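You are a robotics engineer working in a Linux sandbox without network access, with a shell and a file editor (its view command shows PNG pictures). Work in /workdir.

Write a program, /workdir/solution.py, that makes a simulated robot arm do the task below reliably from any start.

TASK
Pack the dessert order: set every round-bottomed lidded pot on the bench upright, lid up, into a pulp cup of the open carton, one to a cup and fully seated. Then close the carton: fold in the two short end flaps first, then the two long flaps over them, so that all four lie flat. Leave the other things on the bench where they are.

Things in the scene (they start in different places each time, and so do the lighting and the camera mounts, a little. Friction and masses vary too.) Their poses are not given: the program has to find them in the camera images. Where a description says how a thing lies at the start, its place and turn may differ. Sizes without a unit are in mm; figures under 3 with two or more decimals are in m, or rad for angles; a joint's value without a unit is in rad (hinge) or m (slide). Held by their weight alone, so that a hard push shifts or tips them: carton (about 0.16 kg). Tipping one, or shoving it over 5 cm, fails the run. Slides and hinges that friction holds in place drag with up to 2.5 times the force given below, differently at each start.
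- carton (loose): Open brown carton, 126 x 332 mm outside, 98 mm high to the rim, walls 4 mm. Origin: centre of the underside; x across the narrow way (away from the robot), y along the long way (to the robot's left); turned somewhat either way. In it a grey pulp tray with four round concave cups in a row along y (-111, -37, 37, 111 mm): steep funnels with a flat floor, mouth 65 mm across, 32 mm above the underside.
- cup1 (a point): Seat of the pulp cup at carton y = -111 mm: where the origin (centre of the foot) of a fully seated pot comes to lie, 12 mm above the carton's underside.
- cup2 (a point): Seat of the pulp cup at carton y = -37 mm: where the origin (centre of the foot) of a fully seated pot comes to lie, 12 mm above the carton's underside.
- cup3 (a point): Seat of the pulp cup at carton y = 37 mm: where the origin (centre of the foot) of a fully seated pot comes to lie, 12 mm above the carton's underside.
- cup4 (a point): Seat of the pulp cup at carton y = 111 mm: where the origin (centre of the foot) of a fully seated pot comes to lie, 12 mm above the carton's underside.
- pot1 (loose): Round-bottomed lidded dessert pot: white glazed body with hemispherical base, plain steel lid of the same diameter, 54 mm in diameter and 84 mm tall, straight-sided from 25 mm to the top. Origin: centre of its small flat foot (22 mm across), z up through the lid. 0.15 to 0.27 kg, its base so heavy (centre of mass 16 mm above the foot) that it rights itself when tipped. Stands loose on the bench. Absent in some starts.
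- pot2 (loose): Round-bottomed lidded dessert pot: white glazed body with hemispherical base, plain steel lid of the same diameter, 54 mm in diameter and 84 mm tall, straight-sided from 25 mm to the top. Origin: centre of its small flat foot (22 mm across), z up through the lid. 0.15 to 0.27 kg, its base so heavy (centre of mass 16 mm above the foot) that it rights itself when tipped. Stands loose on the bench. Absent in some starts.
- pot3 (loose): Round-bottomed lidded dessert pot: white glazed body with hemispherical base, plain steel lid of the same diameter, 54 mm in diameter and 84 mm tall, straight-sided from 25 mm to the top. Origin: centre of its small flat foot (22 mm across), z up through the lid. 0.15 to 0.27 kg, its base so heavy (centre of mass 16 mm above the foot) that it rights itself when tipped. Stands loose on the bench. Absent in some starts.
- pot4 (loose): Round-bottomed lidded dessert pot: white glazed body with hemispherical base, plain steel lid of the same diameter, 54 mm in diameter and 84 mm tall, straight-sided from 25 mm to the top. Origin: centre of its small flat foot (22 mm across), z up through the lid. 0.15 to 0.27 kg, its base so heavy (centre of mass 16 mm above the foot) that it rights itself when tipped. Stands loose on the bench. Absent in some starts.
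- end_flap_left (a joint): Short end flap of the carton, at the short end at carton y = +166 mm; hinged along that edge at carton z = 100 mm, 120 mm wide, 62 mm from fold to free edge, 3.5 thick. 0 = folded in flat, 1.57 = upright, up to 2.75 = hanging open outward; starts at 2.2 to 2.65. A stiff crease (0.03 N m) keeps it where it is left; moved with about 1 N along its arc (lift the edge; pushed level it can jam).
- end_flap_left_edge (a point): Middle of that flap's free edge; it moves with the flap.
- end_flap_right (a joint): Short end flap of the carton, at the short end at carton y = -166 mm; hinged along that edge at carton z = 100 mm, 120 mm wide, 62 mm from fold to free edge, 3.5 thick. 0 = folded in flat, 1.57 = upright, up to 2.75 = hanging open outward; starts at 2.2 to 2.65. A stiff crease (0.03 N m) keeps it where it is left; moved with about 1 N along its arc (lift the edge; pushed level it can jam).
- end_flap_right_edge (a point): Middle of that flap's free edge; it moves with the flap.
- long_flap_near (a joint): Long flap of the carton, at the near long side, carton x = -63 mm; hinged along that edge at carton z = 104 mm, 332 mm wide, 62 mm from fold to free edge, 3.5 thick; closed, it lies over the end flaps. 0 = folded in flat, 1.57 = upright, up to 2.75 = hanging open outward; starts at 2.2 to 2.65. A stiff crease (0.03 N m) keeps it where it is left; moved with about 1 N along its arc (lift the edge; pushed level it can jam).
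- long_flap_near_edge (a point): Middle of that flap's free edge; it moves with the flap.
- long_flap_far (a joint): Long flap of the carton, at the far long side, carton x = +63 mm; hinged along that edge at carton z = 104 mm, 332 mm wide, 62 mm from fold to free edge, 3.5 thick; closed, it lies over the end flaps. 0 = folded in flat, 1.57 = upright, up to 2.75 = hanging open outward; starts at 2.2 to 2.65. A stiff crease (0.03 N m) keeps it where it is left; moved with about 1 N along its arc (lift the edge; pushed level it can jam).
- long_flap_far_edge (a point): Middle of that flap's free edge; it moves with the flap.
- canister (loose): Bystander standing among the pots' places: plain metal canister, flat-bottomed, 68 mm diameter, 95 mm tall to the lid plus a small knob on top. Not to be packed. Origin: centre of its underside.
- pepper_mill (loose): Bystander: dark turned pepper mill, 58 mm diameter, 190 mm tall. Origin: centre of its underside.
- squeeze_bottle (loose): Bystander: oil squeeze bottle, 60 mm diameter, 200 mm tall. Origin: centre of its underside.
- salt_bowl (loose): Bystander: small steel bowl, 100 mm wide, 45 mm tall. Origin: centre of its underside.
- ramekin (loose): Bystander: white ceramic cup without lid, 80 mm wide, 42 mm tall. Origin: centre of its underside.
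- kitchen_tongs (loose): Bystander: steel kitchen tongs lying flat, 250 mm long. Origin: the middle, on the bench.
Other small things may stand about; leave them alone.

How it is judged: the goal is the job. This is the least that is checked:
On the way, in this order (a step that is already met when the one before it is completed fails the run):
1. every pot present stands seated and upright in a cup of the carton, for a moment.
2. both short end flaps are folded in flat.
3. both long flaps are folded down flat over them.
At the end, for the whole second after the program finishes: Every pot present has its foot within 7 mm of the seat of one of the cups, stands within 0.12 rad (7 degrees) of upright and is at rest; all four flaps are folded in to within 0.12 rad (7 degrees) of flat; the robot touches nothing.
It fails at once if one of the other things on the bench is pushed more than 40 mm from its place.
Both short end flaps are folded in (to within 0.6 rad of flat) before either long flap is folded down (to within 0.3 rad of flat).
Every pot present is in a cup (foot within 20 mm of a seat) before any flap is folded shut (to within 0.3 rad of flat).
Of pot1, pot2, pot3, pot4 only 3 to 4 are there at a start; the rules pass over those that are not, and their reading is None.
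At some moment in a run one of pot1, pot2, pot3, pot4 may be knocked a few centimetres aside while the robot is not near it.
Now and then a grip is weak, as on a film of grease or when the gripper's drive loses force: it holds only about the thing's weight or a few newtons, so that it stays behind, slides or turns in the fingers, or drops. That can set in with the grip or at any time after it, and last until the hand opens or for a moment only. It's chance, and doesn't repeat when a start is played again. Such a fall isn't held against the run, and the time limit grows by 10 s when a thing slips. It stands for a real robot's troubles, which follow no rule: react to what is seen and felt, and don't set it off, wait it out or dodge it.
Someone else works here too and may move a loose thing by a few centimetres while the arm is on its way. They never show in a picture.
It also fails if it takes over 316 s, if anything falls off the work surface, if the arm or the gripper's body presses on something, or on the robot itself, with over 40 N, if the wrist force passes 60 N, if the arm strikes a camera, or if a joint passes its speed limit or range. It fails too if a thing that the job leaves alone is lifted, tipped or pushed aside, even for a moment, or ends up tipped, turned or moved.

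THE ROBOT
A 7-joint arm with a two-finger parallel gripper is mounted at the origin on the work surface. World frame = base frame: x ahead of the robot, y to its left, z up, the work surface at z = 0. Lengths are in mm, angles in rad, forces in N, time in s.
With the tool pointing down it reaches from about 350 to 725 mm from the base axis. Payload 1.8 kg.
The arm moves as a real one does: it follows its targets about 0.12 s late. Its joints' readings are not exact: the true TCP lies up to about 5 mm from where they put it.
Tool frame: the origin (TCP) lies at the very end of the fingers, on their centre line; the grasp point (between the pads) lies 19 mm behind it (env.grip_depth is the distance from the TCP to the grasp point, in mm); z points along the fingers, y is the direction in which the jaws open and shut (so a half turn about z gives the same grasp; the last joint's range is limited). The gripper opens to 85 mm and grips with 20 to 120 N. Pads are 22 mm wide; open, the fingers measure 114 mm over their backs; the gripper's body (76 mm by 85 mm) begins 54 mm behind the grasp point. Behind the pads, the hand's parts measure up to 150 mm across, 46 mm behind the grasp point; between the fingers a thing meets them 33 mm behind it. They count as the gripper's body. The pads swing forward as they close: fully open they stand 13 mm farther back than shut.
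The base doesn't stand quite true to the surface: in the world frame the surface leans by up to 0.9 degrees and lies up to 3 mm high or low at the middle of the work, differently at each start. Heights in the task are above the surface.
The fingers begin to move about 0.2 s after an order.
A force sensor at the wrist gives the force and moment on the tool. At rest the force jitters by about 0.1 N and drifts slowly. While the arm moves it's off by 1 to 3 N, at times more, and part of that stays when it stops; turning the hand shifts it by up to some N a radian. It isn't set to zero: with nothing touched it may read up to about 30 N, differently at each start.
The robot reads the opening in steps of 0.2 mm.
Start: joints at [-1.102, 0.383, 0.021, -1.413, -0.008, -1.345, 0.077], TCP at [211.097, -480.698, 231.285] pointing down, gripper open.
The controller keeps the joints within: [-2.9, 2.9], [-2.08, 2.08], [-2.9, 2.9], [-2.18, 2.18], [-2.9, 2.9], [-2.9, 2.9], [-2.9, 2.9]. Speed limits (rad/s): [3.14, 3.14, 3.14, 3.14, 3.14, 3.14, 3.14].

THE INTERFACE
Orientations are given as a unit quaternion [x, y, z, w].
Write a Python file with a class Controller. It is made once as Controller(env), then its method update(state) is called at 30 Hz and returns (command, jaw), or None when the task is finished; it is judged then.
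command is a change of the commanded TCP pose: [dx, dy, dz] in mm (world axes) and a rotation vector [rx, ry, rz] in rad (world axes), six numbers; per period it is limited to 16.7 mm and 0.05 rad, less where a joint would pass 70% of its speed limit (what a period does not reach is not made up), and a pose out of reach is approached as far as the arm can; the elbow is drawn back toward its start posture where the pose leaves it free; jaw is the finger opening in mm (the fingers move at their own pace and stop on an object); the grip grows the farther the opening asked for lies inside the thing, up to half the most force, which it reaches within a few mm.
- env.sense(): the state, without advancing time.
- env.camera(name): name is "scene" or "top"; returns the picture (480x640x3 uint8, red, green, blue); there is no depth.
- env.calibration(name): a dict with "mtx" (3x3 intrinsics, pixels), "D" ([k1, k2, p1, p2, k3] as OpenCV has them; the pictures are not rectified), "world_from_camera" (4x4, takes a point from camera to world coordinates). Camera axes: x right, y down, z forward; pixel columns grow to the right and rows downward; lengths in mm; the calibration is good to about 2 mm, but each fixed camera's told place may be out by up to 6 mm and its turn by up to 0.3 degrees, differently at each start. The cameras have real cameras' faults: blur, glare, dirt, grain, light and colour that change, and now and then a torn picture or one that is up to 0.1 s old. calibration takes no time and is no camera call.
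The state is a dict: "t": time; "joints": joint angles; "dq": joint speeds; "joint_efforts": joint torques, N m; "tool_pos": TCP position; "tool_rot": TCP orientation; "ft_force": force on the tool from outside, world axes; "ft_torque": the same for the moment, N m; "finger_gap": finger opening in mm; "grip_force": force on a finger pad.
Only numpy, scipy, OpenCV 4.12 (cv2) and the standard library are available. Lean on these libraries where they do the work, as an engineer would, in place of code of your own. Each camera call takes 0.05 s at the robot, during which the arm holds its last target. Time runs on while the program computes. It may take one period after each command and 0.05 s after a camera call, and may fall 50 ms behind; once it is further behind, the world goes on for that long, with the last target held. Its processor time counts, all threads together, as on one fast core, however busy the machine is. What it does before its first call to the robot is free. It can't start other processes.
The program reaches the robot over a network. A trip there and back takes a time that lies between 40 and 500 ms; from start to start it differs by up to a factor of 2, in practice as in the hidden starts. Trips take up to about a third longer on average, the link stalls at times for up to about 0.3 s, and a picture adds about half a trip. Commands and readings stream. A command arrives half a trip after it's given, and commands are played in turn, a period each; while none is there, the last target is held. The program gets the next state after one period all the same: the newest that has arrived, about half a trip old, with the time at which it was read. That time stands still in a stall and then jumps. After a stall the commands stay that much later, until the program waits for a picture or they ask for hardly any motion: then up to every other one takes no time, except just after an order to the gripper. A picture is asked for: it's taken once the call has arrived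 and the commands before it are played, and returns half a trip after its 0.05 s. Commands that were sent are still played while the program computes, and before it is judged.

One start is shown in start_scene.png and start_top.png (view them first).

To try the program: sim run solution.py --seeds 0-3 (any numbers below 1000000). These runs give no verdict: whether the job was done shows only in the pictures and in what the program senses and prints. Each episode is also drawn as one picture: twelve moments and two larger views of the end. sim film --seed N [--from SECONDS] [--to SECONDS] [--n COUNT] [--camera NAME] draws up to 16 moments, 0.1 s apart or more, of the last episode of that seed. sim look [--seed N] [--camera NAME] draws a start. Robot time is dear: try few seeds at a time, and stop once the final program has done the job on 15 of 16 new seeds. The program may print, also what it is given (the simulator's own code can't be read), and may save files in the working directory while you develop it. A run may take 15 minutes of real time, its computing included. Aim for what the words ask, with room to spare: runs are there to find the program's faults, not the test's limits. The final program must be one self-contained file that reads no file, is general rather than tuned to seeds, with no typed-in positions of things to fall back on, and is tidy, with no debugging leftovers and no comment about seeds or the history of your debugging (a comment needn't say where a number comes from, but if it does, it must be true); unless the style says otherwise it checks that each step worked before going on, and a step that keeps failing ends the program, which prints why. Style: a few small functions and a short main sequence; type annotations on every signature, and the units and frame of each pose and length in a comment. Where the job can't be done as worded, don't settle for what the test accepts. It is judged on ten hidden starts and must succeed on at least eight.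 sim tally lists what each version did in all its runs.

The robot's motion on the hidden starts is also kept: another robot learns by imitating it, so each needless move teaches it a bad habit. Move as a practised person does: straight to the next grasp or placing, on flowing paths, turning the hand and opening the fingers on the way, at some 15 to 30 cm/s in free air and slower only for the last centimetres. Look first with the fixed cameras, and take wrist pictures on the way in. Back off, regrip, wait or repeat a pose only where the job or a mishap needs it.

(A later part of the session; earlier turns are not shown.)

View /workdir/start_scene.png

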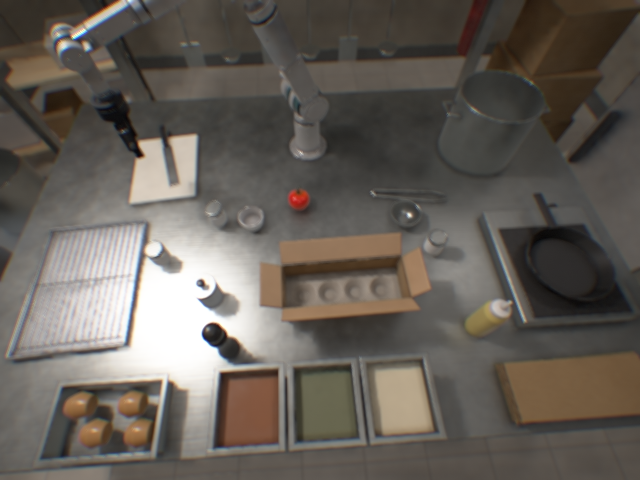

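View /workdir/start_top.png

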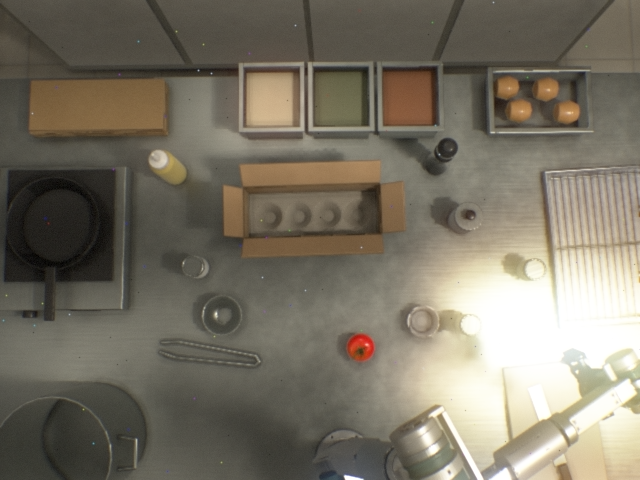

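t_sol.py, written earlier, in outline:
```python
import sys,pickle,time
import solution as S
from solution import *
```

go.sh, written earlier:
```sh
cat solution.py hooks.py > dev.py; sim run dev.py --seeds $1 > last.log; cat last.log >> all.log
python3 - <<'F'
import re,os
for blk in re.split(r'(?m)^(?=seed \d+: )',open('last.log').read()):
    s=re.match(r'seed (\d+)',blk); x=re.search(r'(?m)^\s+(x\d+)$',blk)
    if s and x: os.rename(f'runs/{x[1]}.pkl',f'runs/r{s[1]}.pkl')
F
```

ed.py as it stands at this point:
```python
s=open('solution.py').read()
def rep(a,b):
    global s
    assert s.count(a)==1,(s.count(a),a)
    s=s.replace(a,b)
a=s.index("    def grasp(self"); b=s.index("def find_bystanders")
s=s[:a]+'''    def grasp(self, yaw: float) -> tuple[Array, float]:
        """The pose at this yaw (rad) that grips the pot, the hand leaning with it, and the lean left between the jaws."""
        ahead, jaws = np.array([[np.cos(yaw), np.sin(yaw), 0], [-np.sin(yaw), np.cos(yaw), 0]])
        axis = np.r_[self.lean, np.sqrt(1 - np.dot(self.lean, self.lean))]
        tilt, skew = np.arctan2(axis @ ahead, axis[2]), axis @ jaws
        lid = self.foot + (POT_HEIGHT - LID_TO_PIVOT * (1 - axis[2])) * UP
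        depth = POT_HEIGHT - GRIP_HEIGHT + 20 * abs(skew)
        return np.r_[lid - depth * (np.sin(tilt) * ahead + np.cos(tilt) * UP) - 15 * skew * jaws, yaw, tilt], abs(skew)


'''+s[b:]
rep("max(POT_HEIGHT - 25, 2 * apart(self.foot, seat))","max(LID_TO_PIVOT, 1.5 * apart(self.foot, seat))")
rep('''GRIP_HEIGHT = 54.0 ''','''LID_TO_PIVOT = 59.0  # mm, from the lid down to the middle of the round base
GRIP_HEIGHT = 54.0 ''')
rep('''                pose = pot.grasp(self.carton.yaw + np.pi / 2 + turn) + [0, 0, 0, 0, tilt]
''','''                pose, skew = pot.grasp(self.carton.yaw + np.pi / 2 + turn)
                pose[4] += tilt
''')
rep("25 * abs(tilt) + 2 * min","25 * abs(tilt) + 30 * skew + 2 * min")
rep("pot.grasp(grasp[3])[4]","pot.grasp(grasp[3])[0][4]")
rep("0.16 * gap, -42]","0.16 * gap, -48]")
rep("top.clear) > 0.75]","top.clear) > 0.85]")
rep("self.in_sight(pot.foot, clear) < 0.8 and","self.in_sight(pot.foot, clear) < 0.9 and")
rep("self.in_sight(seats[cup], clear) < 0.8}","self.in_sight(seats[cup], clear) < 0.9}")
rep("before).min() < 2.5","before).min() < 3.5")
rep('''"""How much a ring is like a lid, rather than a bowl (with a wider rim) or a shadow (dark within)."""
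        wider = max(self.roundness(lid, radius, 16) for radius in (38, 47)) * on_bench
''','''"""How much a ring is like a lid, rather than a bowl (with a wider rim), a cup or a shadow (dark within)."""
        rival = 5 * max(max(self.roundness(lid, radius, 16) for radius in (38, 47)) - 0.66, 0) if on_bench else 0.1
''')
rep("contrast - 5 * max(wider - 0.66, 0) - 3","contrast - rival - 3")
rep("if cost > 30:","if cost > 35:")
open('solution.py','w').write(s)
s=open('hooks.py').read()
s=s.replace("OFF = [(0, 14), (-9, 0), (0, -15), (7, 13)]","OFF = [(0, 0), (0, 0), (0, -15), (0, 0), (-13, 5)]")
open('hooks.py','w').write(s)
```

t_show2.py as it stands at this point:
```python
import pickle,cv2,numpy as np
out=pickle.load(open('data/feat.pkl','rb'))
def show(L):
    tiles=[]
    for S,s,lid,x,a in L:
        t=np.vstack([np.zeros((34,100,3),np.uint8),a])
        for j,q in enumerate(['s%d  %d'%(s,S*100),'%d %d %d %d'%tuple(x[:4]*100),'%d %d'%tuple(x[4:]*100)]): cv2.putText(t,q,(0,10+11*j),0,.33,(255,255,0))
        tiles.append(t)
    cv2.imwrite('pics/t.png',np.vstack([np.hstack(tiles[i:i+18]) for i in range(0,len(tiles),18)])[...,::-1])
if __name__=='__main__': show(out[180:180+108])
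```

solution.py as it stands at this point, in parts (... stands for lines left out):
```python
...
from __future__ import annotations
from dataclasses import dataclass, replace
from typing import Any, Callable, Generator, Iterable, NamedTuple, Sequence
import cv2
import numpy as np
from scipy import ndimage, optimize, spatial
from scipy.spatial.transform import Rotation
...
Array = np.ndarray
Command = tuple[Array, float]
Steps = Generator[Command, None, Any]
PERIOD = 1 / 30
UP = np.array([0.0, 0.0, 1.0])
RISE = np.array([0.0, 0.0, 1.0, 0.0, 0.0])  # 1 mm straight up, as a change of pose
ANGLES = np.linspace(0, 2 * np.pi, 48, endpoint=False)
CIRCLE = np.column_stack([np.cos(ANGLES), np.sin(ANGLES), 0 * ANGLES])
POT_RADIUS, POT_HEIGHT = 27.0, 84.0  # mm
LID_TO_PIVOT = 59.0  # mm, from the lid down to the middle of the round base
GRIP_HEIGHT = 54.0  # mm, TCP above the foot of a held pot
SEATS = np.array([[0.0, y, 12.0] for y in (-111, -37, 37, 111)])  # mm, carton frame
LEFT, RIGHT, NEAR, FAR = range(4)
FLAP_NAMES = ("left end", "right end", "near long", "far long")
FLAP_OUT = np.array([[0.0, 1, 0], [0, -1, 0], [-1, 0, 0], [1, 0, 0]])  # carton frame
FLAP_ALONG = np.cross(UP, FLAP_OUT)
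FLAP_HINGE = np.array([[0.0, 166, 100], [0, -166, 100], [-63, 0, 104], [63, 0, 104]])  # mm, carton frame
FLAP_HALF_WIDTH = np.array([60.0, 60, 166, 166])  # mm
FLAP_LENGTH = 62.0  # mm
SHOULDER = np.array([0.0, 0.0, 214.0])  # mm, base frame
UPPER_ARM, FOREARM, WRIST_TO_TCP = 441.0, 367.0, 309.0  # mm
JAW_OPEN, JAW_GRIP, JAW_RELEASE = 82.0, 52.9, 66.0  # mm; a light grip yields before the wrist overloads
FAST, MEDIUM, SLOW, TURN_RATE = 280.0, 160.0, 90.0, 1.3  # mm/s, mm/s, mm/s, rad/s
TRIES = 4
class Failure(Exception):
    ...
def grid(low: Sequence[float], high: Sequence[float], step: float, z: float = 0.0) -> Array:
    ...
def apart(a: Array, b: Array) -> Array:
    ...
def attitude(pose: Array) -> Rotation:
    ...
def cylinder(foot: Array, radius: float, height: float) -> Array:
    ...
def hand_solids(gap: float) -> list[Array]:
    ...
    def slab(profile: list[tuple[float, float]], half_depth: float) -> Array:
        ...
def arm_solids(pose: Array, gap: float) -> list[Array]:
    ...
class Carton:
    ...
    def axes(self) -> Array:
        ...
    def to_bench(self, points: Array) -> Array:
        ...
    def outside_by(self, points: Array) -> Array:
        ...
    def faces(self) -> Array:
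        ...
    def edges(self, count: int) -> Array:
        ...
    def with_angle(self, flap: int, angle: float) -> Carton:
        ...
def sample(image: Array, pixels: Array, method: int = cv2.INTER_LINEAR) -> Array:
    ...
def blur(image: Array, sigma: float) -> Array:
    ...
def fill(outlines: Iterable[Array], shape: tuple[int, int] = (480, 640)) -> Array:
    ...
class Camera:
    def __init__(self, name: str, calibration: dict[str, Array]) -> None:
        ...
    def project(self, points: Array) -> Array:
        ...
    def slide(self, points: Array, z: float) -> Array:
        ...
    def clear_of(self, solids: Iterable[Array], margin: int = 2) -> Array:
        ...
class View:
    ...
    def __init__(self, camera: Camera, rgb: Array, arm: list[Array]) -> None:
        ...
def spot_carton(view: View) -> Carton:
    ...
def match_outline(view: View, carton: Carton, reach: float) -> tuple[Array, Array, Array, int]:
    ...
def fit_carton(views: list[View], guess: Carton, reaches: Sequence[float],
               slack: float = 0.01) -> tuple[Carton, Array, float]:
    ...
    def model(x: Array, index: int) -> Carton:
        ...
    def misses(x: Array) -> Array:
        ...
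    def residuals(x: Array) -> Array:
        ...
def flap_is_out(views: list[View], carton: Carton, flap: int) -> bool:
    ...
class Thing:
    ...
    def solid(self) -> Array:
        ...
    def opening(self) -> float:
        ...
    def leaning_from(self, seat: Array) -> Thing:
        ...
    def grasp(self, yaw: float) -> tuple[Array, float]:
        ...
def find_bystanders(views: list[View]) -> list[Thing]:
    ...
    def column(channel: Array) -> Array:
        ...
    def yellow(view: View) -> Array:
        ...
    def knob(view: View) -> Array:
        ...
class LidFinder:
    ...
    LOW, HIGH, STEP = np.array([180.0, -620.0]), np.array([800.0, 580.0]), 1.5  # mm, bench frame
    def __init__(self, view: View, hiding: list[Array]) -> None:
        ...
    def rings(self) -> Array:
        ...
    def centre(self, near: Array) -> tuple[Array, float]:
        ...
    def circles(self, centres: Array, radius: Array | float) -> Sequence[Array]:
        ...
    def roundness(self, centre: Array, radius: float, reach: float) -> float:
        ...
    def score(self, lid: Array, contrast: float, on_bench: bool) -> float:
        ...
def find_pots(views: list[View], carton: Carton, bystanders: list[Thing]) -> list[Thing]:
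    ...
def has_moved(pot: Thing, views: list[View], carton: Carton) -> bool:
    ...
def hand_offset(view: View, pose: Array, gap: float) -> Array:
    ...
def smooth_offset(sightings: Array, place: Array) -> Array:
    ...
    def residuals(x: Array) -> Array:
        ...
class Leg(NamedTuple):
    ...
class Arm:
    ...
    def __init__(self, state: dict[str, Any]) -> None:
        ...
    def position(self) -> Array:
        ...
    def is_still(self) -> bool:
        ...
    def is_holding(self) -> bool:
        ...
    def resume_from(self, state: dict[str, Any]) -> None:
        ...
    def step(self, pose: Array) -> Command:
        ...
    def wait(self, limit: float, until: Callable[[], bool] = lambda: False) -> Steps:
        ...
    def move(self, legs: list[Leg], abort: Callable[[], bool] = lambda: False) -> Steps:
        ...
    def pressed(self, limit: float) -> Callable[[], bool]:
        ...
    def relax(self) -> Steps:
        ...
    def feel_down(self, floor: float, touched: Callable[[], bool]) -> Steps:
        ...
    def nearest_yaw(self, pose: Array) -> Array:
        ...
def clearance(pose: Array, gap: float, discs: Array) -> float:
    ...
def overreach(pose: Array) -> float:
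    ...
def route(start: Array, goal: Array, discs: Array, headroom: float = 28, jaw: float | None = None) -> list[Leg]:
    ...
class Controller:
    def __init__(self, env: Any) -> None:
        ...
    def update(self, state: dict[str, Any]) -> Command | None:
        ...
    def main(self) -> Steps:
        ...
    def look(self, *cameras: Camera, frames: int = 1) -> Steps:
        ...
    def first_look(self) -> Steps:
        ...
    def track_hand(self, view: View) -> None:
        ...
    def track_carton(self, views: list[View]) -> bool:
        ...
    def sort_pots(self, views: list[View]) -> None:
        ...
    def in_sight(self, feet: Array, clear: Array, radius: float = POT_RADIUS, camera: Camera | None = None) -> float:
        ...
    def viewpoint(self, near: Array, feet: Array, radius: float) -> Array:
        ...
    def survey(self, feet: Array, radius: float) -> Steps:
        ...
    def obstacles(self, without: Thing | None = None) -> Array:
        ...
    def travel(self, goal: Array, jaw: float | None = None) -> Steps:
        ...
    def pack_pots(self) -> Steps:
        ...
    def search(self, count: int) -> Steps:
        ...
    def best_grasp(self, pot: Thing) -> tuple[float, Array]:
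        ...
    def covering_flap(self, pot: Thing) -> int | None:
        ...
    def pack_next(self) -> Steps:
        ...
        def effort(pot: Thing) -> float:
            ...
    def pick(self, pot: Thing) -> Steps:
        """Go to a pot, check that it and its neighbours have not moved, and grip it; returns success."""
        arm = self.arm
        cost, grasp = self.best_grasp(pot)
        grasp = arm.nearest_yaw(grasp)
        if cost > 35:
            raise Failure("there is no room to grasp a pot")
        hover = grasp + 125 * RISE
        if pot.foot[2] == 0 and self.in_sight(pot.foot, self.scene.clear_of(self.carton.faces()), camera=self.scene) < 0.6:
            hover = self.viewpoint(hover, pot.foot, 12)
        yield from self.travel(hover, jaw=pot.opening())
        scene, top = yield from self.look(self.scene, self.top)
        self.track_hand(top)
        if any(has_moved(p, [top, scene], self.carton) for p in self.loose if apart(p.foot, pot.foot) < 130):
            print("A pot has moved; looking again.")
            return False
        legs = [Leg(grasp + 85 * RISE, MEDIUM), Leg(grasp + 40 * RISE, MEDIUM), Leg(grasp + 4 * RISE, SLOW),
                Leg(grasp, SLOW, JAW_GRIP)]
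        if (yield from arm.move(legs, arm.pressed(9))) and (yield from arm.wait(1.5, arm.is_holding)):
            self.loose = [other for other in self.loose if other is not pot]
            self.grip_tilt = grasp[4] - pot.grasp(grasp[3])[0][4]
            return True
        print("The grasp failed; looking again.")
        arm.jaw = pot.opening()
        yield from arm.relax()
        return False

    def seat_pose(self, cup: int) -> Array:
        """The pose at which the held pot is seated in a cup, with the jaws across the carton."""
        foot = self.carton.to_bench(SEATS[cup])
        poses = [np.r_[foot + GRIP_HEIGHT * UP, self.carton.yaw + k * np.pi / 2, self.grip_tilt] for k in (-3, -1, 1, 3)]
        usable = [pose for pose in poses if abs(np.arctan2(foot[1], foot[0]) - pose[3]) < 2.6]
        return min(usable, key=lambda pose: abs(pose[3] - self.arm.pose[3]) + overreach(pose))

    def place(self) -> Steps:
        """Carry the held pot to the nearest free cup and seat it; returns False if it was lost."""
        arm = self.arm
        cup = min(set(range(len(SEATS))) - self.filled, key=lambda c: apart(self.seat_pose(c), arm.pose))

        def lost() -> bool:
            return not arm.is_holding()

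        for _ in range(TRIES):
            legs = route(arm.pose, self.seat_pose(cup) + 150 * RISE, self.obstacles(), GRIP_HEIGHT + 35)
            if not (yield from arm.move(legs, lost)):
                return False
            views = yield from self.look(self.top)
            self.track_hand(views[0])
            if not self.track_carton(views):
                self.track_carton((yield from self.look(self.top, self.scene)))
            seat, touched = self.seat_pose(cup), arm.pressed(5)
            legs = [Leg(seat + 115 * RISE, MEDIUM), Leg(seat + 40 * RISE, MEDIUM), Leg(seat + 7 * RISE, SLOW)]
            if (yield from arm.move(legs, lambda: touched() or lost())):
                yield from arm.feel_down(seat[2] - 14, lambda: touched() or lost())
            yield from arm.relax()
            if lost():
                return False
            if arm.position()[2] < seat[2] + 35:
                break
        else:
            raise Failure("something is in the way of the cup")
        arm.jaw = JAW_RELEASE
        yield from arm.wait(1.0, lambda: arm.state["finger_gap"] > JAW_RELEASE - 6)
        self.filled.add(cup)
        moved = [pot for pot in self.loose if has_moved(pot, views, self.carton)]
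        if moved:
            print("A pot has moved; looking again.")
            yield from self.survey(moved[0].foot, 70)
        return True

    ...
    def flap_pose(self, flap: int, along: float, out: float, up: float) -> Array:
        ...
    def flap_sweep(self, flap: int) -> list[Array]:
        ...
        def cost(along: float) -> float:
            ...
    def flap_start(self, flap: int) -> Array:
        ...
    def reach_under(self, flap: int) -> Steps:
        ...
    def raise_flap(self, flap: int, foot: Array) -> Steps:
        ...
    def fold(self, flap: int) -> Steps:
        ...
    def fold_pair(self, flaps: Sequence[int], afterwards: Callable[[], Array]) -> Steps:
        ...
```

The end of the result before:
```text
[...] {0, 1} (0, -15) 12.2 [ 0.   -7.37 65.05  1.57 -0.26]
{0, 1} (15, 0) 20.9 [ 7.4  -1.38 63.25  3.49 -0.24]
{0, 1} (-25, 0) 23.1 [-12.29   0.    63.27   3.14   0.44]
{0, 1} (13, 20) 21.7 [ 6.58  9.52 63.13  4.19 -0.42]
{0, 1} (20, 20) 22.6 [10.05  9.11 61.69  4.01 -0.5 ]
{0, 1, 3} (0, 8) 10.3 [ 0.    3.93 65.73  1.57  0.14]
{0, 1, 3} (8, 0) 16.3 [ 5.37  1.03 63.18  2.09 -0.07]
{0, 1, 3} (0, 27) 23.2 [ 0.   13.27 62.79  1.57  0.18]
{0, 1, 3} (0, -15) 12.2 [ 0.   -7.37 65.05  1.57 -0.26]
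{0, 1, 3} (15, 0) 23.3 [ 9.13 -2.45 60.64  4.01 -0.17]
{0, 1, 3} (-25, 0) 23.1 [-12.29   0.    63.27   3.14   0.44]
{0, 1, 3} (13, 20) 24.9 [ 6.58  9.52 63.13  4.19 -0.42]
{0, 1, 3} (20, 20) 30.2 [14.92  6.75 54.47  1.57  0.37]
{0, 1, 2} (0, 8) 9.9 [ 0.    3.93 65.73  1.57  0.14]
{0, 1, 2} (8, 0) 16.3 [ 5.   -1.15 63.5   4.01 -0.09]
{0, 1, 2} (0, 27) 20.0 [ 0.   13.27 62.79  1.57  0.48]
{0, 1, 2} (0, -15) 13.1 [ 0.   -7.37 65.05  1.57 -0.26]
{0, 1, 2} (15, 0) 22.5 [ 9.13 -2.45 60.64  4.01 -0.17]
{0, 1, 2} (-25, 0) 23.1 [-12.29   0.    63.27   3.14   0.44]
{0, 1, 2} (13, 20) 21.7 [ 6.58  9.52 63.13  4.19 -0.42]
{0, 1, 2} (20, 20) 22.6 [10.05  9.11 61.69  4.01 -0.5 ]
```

```bash
cd /workdir && bash go.sh 8; cat last.log
```

```text
seed 8: ran (88.45 s, 2.47 s of it while the program computed)
  peaks (forces smoothed over 0.04 s; joint_speed as a share of its limit): {'wrist_N': 14.39, 'joint_speed': 0.39}; upsets: ['pot1 was moved 16 mm at 4.0 s', 'pot4 knocked at 16.1 s']
  printed:
    0.0 hand [ 215.6 -479.5   -2.6   -6.9] bias [-2.5 -6.7]
    0.0 pots [[586.0, -241.0, 0.0], [492.0, -474.0, 0.0], [446.0, -372.0, 0.0], [353.0, 356.0, 0.0]] set() off []
    0.0 pick [ 492.  -474.5    0. ] [0. 0.] cost 0.0 [2.26, 0.0]
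    2.9 hand [ 490.  -467.8   -0.4   -6. ] bias [-1.1 -6.2]
    8.0 hand [589.2 103.2   5.7  -0.5] bias [ 1.  -1.4]
    8.0 carton True [-0.5  0.7] dyaw 0.000 [2.33, 2.44, 2.48, 2.49]
    10.5   moved? [ 446.5 -371.5    0. ] True -0.13 0.81
    10.5 A pot has moved; looking again.
    11.7 carton True [-0.  -0.2] dyaw 0.000 [2.33, 2.44, 2.47, 2.51]
    11.7 pots [[586.0, -240.0, 0.0], [454.0, -356.0, 0.0], [352.0, 358.0, 0.0]] {0} off []
    11.7 carton True [0. 0.] dyaw 0.000 [2.33, 2.44, 2.47, 2.51]
    11.7 pots [[586.0, -240.0, 0.0], [454.0, -356.0, 0.0], [352.0, 358.0, 0.0]] {0} off []
    11.7 placed True z 199.9 tilt 0.0
    11.7 pick [ 586.5 -240.     0. ] [0. 0.] cost 0.0 [2.26, 0.0]
    15.1 hand [ 585.2 -237.9    1.1   -5.8] bias [ 1.  -5.1]
    19.5 hand [539.8 158.8   5.    2. ] bias [ 4.2 -0.3]
    19.5 carton True [ 0.3 11.7] dyaw 0.048 [2.35, 2.41, 2.45, 2.51]
    22.8 placed True z 64.7 tilt 0.0
    22.8 pick [ 454.  -356.5    0. ] [0. 0.] cost 1.0 [4.93, 0.0]
    25.9 hand [ 450.7 -355.     0.8   -7.6] bias [ 0.6 -5.4]
    31.3 hand [500.6 217.2   5.3   1.7] bias [4.7 1. ]
    31.3 carton True [1.4 1. ] dyaw 0.003 [2.37, 2.41, 2.48, 2.49]
    33.2 placed True z 81.5 tilt 0.0
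    33.2 Raising the left end flap to get at a pot.
    37.7 carton True [-0.4 -1.2] dyaw 0.004 [1.58, 2.44, 2.46, 2.5]
    37.7 pots [[353.0, 358.0, 0.0], [479.0, 237.0, 12.0]] {0, 1} off [1.3, 1.4, 20.1]
    37.7 carton True [-0. -0.] dyaw 0.000 [1.58, 2.44, 2.46, 2.5]
    37.7 pots [[353.0, 358.0, 0.0], [479.0, 236.0, 12.0]] {0, 1} off [1.3, 19.7, 1.0]
    37.7 pick [478.7 235.9  12. ] [-14.9  12.9] cost 16.8 [2.49, 0.34]
    40.3 hand [481.6 231.8   1.2  -1.9] bias [4.  0.4]
    43.6 hand [489.1 222.4   3.4  -1. ] bias [ 3.5 -0.8]
    43.6 carton True [-0.6 -1.5] dyaw -0.003 [1.58, 2.41, 2.5, 2.47]
    46.4 placed True z 64.3 tilt 0.0
    46.4 pick [353.  357.5   0. ] [0. 0.] cost 0.0 [2.31, 0.0]
    47.9 hand [379.7 384.5   1.4  -0.9] bias [2.1 0.3]
    51.9 hand [426.7 270.9   2.8  -1. ] bias [ 2.5 -0.8]
    51.9 carton True [-0.1  0.1] dyaw 0.000 [1.59, 2.41, 2.5, 2.45]
    54.6 placed True z 73.1 tilt 0.0
    55.8 carton True [-3.2 -1.4] dyaw 0.021 [1.58, 2.44, 2.47, 2.5]
    55.8 pots [[483.0, 227.0, 12.0]] {0, 1, 3} off [0.0, 2.0, 0.4, 9.6]
    56.6 carton True [-0.1 -0.1] dyaw 0.000 [1.58, 2.44, 2.46, 2.51]
    56.6 pots [[483.0, 227.0, 12.0]] {0, 1, 3} off [1.0, 1.9, 1.1, 9.6]
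    56.6 carton True [ 0.  -0.1] dyaw -0.000 [1.59, 2.44, 2.46, 2.51]
    56.6 pots [[483.0, 227.0, 12.0]] {0, 1, 3} off [1.0, 1.8, 1.0, 9.7]
    56.6 pick [483.4 227.3  12. ] [-5.7  7.8] cost 11.7 [2.34, 0.16]
    59.2 hand [483.6 225.1   2.5  -0.1] bias [ 2.7 -1.1]
    62.5 hand [487.5 217.9   2.6   1.6] bias [ 2.7 -1. ]
    62.5 carton True [1.5 0.6] dyaw -0.009 [1.59, 2.41, 2.5, 2.48]
    65.3 placed True z 63.8 tilt 0.0
    66.7 carton True [-1.4 -0.5] dyaw 0.008 [1.59, 2.44, 2.47, 2.5]
    66.7 pots [] {0, 1, 2, 3} off [1.9, 0.9, 1.2, 1.2]
    70.1 fold 0 True z 98.7
    75.1 fold 1 True z 97.6
    77.4 carton True [ 0.1 -0. ] dyaw -0.001 [0.0, -0.0, 2.45, 2.49]
    81.3 fold 2 True z 102.6
    85.7 fold 3 True z 102.1
    86.6 carton True [-0.6 -0.3] dyaw 0.003 [0.0, -0.0, -0.0, -0.0]
    86.6 Packed 4 pots and closed the carton.
    x404790
seed 8 drawn, picture: /workdir/pics/film_71_8.png
1 run
```

```bash
cd /workdir && python3 - <<'F'
import pickle,numpy as np
np.set_printoptions(precision=0,suppress=True)
for s,t,p in ((2,9.9,(567,-240)),(3,1.6,(509,-349)),(8,4.0,(446,-372))):
    L=pickle.load(open(f'runs/r{s}.pkl','rb'))['log']
    for dt in (-.6,-.4,-.2,0,.2):
        l=min(L,key=lambda l:abs(l['t']-t-dt)); q=l['tool_pos']+l['bias']; d=q-np.r_[p,0]
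        print(s,'%.2f'%l['t'],q,'level %.0f 3d %.0f'%(np.hypot(*d[:2]),np.linalg.norm(d)))
F
cat > t_hov.py <<'F'
from t_sol import *
class E:
    def __init__(s,d): s.d=d
    def sense(s): return dict(tool_pos=np.array([550,0,200.]),tool_rot=Rotation.from_euler('xyz',[np.pi,0,1.57]).as_quat())
    def calibration(s,c): return s.d['cal_'+c]
o=[]
for s in range(30):
    d,views,c,share,by,pots,T=start(s)
    C=Controller(E(d)); C.carton=c; C.bystanders=by; C.loose=pots
    for p in pots:
        g=C.best_grasp(p)[1]; r=[]
        for h in (125,100,85,70,55):
            cam=C.scene; out=1-cam.clear_of([p.solid()]); m=out*cam.clear_of(arm_solids(g+h*RISE,82))*cam.clear_of(c.faces()); r.append(m.sum()/out.sum())
        o.append(r)
np.set_printoptions(precision=2); print(np.percentile(o,[2,10,25,50,90],axis=0))
F
OMP_NUM_THREADS=1 python3 t_hov.py
```

```text
2 9.30 [485. -91. 174.] level 170 3d 243
2 9.50 [ 495. -145.  178.] level 119 3d 214
2 9.73 [ 507. -210.  179.] level 67 3d 191
2 9.89 [ 507. -235.  180.] level 60 3d 189
2 10.10 [ 520. -283.  180.] level 64 3d 191
3 1.00 [ 215. -488.  231.] level 325 3d 399
3 1.20 [ 220. -490.  230.] level 322 3d 395
3 1.40 [ 266. -489.  216.] level 281 3d 355
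3 1.61 [ 327. -487.  200.] level 228 3d 303
3 1.81 [ 378. -483.  185.] level 187 3d 264
8 3.45 [ 489. -474.  183.] level 111 3d 213
8 3.62 [ 490. -473.  182.] level 110 3d 213
8 3.78 [ 492. -477.  176.] level 114 3d 210
8 3.98 [ 490. -478.  147.] level 115 3d 187
8 4.18 [ 490. -478.  116.] level 115 3d 163
[[0.12 0.11 0.11 0.1  0.09]
 [0.63 0.56 0.56 0.52 0.45]
 [0.88 0.79 0.74 0.68 0.62]
 [0.99 0.93 0.89 0.84 0.78]
 [1.   1.   1.   0.99 0.98]]
```

```bash
cd /workdir && cat > ed.py <<'F'
s=open('solution.py').read()
def rep(a,b):
    global s
    assert s.count(a)==1,(s.count(a),a)
    s=s.replace(a,b)
rep('''        hover = grasp + 125 * RISE
''','''        hover = above = grasp + 80 * RISE
''')
rep("hover = self.viewpoint(hover, pot.foot, 12)","hover = self.viewpoint(above + 45 * RISE, pot.foot, 12)")
rep('''        legs = [Leg(grasp + 85 * RISE, MEDIUM), Leg(grasp + 40 * RISE, MEDIUM), Leg(grasp + 4 * RISE, SLOW),
                Leg(grasp, SLOW, JAW_GRIP)]
''','''        legs = route(arm.pose, above, self.obstacles()) if apart(arm.pose, grasp) > 20 else []
        legs += [Leg(grasp + 50 * RISE, MEDIUM), Leg(grasp + 4 * RISE, SLOW), Leg(grasp, SLOW, JAW_GRIP)]
''')
rep('''        moved = [pot for pot in self.loose if has_moved(pot, views, self.carton)]
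        if moved:
            print("A pot has moved; looking again.")
            yield from self.survey(moved[0].foot, 70)
''','')
rep('''            views = yield from self.look(self.top)
            self.track_hand(views[0])
            if not self.track_carton(views):
                self.track_carton((yield from self.look(self.top, self.scene)))
''','''            yield from self.check_from_above()
''')
rep('''    def place(self)''','''    def check_from_above(self) -> Steps:
        """Over the carton, update where the hand, the carton and any pot that has been moved are."""
        views = yield from self.look(self.top)
        self.track_hand(views[0])
        if not self.track_carton(views) or any(has_moved(pot, views, self.carton) for pot in self.loose):
            print("Something has moved; looking again.")
            views = yield from self.look(self.top, self.scene)
            self.track_carton(views)
            self.sort_pots(views)

    def place(self)''')
open('solution.py','w').write(s)
s=open('hooks.py').read()
s=s.replace("OFF = [(0, 0), (0, 0), (0, -15), (0, 0), (-13, 5)]","OFF = []")
open('hooks.py','w').write(s)
F
python3 ed.py; bash go.sh 1,3,20,23; cat last.log
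```

```text
seed 1: ran (57.13 s, 1.08 s of it while the program computed)
  peaks (forces smoothed over 0.04 s; joint_speed as a share of its limit): {'wrist_N': 13.53, 'joint_speed': 0.44}; upsets: ['pot2 knocked at 44.6 s']
  printed:
    0.0 hand [ 215.2 -478.8   -5.9    6.4] bias [-5.7  6.3]
    0.0 pots [[371.0, 320.0, 0.0], [549.0, -286.0, 0.0], [606.0, -228.0, 0.0]] set() off []
    0.0 pick [ 549.  -286.5    0. ] [0. 0.] cost 2.8 [3.53, 0.0]
    3.4 hand [ 550.  -295.4   -4.9    9.9] bias [-5.   8.2]
    7.9 hand [ 618.6 -100.9   -4.4    6.7] bias [-4.6  6.9]
    7.9 carton True [-0.1  0.5] dyaw -0.000 [2.29, 2.59, 2.55, 2.56]
    10.7 placed True z 64.4 tilt 0.0
    10.7 Raising the right end flap to get at a pot.
    15.2 carton True [ 1.  -0.8] dyaw 0.008 [2.29, 1.59, 2.55, 2.6]
    15.2 pots [[371.0, 321.0, 0.0], [606.0, -228.0, 0.0]] {0} off []
    15.2 carton True [-0.1  0. ] dyaw -0.001 [2.29, 1.59, 2.55, 2.61]
    15.2 pots [[371.0, 320.0, 0.0], [606.0, -228.0, 0.0]] {0} off []
    15.2 pick [ 606.5 -228.5    0. ] [0. 0.] cost 0.0 [1.79, 0.0]
    17.8 hand [ 610.9 -236.    -4.6    8.4] bias [-4.7  7.4]
    21.6 hand [602.9 -33.   -3.2   8.8] bias [-4.3  8.4]
    21.6 carton True [-0.   0.6] dyaw -0.000 [2.28, 1.59, 2.55, 2.58]
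    24.3 placed True z 64.7 tilt 0.0
    24.3 pick [371.  320.5   0. ] [0. 0.] cost 0.0 [1.79, 0.0]
    26.6 hand [375.8 314.9  -3.6  10.6] bias [-3.8 10. ]
    30.5 hand [568.  113.5  -2.4  10. ] bias [-3.5  9.4]
    30.5 carton True [0.5 0.4] dyaw -0.002 [2.28, 1.6, 2.56, 2.54]
    33.5 placed True z 62.1 tilt 0.0
    34.8 carton True [-0.2 -0.9] dyaw 0.002 [2.27, 1.59, 2.56, 2.61]
    34.8 pots [] {0, 1, 3} off [1.4, 2.2, 0.2]
    38.7 fold 0 True z 97.6
    43.4 fold 1 True z 97.0
    45.3 carton True [-3.2  4.9] dyaw -0.018 [0.0, -0.0, 2.57, 2.61]
    49.5 fold 2 True z 101.8
    54.2 fold 3 True z 101.0
    55.1 carton True [-1.4 -0.3] dyaw 0.007 [0.0, 0.0, -0.0, -0.0]
    55.1 Packed 3 pots and closed the carton.
    x384086
seed 3: ran (50.34 s, 0.84 s of it while the program computed)
  peaks (forces smoothed over 0.04 s; joint_speed as a share of its limit): {'wrist_N': 13.42, 'joint_speed': 0.48}; upsets: ['pot1 was moved 25 mm at 1.6 s', 'pot3 knocked at 38.3 s']
  printed:
    0.0 hand [ 218.6 -477.6   -1.8   -9.4] bias [-1.7 -9.2]
    0.0 pots [[358.0, 388.0, 0.0], [504.0, -348.0, 0.0], [400.0, -486.0, 0.0]] set() off []
    0.0 pick [ 400. -486.    0.] [0. 0.] cost 0.0 [2.03, 0.0]
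    2.1 hand [ 395.2 -479.8    1.9   -7.8] bias [-0.5 -8.3]
    6.5 hand [632.8 -17.1   2.3  -5.4] bias [ 2.  -5.6]
    6.5 carton True [-0.3 -0.4] dyaw -0.001 [2.44, 2.28, 2.57, 2.33]
    6.5   moved? [ 504.5 -347.5    0. ] True 0.18 0.84
    6.5 Something has moved; looking again.
    6.5 carton True [0.  0.8] dyaw -0.000 [2.41, 2.3, 2.56, 2.36]
    6.5 pots [[357.0, 388.0, 0.0], [492.0, -326.0, 0.0]] set() off []
    9.4 placed True z 70.0 tilt 0.0
    9.4 pick [ 491.5 -326.5    0. ] [0. 0.] cost 2.4 [3.26, 0.0]
    11.8 hand [ 490.5 -319.1    0.6   -7.8] bias [ 1.1 -7.4]
    16.2 hand [598.2  47.3   2.5  -6. ] bias [ 2.  -5.7]
    16.2 carton True [ 0.1 -1.1] dyaw 0.002 [2.43, 2.27, 2.57, 2.35]
    18.8 placed True z 68.4 tilt 0.0
    18.8 pick [357.  388.5   0. ] [0. 0.] cost 0.0 [2.04, 0.0]
    21.1 hand [357.5 391.4  -0.4  -0.6] bias [ 0.1 -2.2]
    24.6 hand [530.2 179.2   2.3  -4.3] bias [ 1.6 -4. ]
    24.6 carton True [0.9 1. ] dyaw -0.003 [2.43, 2.29, 2.59, 2.31]
    27.1 placed True z 67.1 tilt 0.0
    28.4 carton True [-0.4 -0.4] dyaw 0.001 [2.42, 2.29, 2.58, 2.35]
    28.4 pots [] {0, 1, 3} off [2.2, 1.3, 1.0]
    32.3 fold 0 True z 97.6
    37.1 fold 1 True z 98.0
    39.4 carton True [-0.4  2.2] dyaw 0.002 [-0.0, -0.0, 2.57, 2.35]
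    43.4 fold 2 True z 101.7
    47.6 fold 3 True z 102.3
    48.5 carton True [0.8 0.5] dyaw -0.001 [-0.0, 0.0, -0.0, -0.0]
    48.5 Packed 3 pots and closed the carton.
    x365939
seed 20: ran (59.68 s, 0.87 s of it while the program computed)
  peaks (forces smoothed over 0.04 s; joint_speed as a share of its limit): {'wrist_N': 13.52, 'joint_speed': 0.38}; upsets: ['pot1 was moved 26 mm at 7.4 s']
  printed:
    0.0 hand [ 218.1 -478.4   -3.5  -12.6] bias [ -3.4 -12.3]
    0.0 pots [[380.0, -364.0, 0.0], [681.0, -188.0, 0.0], [500.0, -417.0, 0.0], [536.0, 352.0, 0.0]] set() off []
    0.0 pick [ 379.5 -364.5    0. ] [0. 0.] cost 0.3 [4.7, 0.0]
    2.3 hand [ 375.1 -355.6   -0.5  -12.3] bias [ -1.5 -12.2]
    6.6 hand [585.2  10.3   7.7  -4.6] bias [ 1.3 -9. ]
    6.6 carton True [-0.5  0.1] dyaw 0.004 [2.36, 2.43, 2.4, 2.24]
    9.3 placed True z 62.9 tilt 0.0
    9.3 pick [ 500.5 -417.     0. ] [0. 0.] cost 0.0 [1.74, 0.0]
    11.6 hand [ 500.  -403.3   -0.2  -12. ] bias [ -0.1 -12.1]
    16.0 hand [570.1  81.2   5.5  -3.7] bias [ 3.7 -5. ]
    16.0 carton True [ 0.  -0.2] dyaw -0.001 [2.36, 2.43, 2.4, 2.23]
    16.0   moved? [ 681. -188.    0.] True 0.15 0.85
    16.0 Something has moved; looking again.
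    16.2 carton True [0.1 0.3] dyaw -0.003 [2.37, 2.42, 2.4, 2.23]
    16.2 pots [[659.0, -174.0, 0.0], [534.0, 352.0, 0.0]] {0} off [1.0]
    19.3 placed True z 62.0 tilt 0.0
    19.3 pick [ 659. -174.    0.] [0. 0.] cost 0.0 [1.74, 0.0]
    21.0 hand [ 655.4 -167.3    0.6   -7.3] bias [ 1.8 -7.6]
    25.1 hand [556.8 150.3   1.1  -4.2] bias [ 0.9 -4.1]
    25.1 carton True [ 0.1 -0.9] dyaw 0.004 [2.38, 2.42, 2.39, 2.25]
    28.2 placed True z 60.8 tilt 0.0
    28.2 pick [534.  352.5   0. ] [0. 0.] cost 7.5 [1.74, 0.3]
    30.0 hand [532.8 359.1   1.6  -5.5] bias [ 1.2 -2.4]
    33.8 hand [543.2 223.7   0.5  -3.1] bias [ 1.  -3.5]
    33.8 carton True [ 0.5 -0.2] dyaw -0.002 [2.37, 2.41, 2.41, 2.23]
    36.6 placed True z 66.8 tilt -0.3
    37.8 carton True [-0.3  1. ] dyaw -0.002 [2.36, 2.41, 2.4, 2.23]
    37.8 pots [] {0, 1, 2, 3} off [0.4, 1.3, 2.2, 2.2]
    41.8 fold 0 True z 97.7
    46.6 fold 1 True z 100.5
    48.9 carton True [ 0.6 -0.6] dyaw -0.001 [-0.0, -0.0, 2.4, 2.22]
    52.7 fold 2 True z 103.3
    56.9 fold 3 True z 103.4
    57.7 carton True [-0.3 -0. ] dyaw 0.002 [0.0, 0.0, -0.0, -0.0]
    57.7 Packed 4 pots and closed the carton.
    x383171
seed 23: ran (57.05 s, 1.36 s of it while the program computed)
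  peaks (forces smoothed over 0.04 s; joint_speed as a share of its limit): {'wrist_N': 13.66, 'joint_speed': 0.59}; upsets: ['pot1 was moved 27 mm at 1.7 s', 'pot4 knocked at 34.0 s']
  printed:
    0.0 hand [ 217.4 -477.1   -4.    -8.3] bias [-3.9 -8.2]
    0.0 pots [[482.0, -336.0, 0.0], [470.0, 300.0, 0.0], [389.0, -266.0, 0.0]] set() off []
    0.0 pick [ 481.5 -335.5    0. ] [0. 0.] cost 1.4 [3.63, 0.0]
    2.7 hand [ 477.8 -332.     0.5   -8.2] bias [-0.2 -8.1]
    2.7   moved? [ 481.5 -335.5    0. ] True -0.02 0.93
    2.7 A pot has moved; looking again.
    3.9 carton True [ 0. -0.] dyaw 0.000 [2.37, 2.4, 2.68, 2.37]
    3.9 pots [[500.0, -320.0, 0.0], [469.0, 300.0, 0.0], [389.0, -266.0, 0.0]] set() off []
    3.9 carton True [-0.1  0. ] dyaw 0.000 [2.37, 2.4, 2.68, 2.37]
    3.9 pots [[500.0, -320.0, 0.0], [469.0, 300.0, 0.0], [388.0, -266.0, 0.0]] set() off []
    3.9 pick [ 500.5 -319.5    0. ] [0. 0.] cost 0.0 [1.19, 0.0]
    6.3 hand [ 500.5 -313.7   -1.7   -8.8] bias [-1.7 -8.4]
    10.5 hand [534.8   5.7   3.2  -9.7] bias [ 0.5 -8.7]
    10.5 carton True [0.2 0. ] dyaw -0.001 [2.35, 2.42, 2.7, 2.36]
    14.0 placed True z 62.5 tilt 0.0
    14.0 pick [ 388.  -266.5    0. ] [0. 0.] cost 0.3 [1.37, 0.0]
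    16.1 hand [ 388.6 -256.8   -1.7   -7.3] bias [-1.4 -8.1]
    20.6 hand [562.2  72.7   3.5  -6.6] bias [ 2.5 -6.9]
    20.6 carton True [0.1 0.1] dyaw 0.001 [2.35, 2.42, 2.7, 2.36]
    23.6 placed True z 62.7 tilt 0.0
    23.6 pick [469. 300.   0.] [0. 0.] cost 7.4 [2.76, 0.0]
    26.0 hand [466.5 306.9   2.4  -2.6] bias [ 2.7 -4. ]
    30.5 hand [614.6 207.1   2.   -3.3] bias [ 2.8 -4.8]
    30.5 carton True [1.3 0.1] dyaw -0.004 [2.35, 2.43, 2.74, 2.33]
    33.0 placed True z 65.1 tilt 0.0
    34.5 carton True [-1.7 -0.7] dyaw 0.004 [2.36, 2.4, 2.7, 2.36]
    34.5 pots [] {0, 1, 3} off [1.9, 2.4, 2.2]
    39.0 fold 0 True z 100.2
    44.0 fold 1 True z 102.1
    46.2 carton True [-0.4 -0.4] dyaw 0.000 [0.0, -0.0, 2.68, 2.37]
    50.1 fold 2 True z 105.3
    54.3 fold 3 True z 105.4
    55.1 carton True [0.7 0.4] dyaw -0.006 [0.0, 0.0, -0.0, -0.0]
    55.1 Packed 3 pots and closed the carton.
    x379211
seed 1 drawn, picture: /workdir/pics/film_75_1.png
seed 3 drawn, picture: /workdir/pics/film_75_3.png
seed 20 drawn, picture: /workdir/pics/film_75_20.png
seed 23 drawn, picture: /workdir/pics/film_75_23.png
4 run
```

```bash
cd /workdir && cat > t_end.py <<'F'
import pickle,sys
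from solution import *
T=[]
for s in sys.argv[1:]:
    R=pickle.load(open(f'runs/r{s}.pkl','rb')); L=R['looks'][-1]; c=Carton(*L['carton']); r=[]
    for n,w in (('scene',95),('top',95)):
        cam=Camera(n,R['cal_'+n]); p=cam.project(c.pos+70*UP)
        g=p+grid((-w*.62,-w),(w*.62,w),w/330)[...,1::-1]
        im=sample(R['end_'+n].astype(np.float32),g,cv2.INTER_CUBIC); r.append(np.clip(im*130/np.median(im),0,255).astype(np.uint8))
    r=np.hstack(r); cv2.putText(r,s,(5,25),0,1,(0,255,0),2); T.append(r)
cv2.imwrite('pics/t.png',np.vstack(T)[...,::-1])
F
python3 t_end.py 1 3 20 23
```

View /workdir/pics/t.png

View /workdir/pics/film_75_20.png

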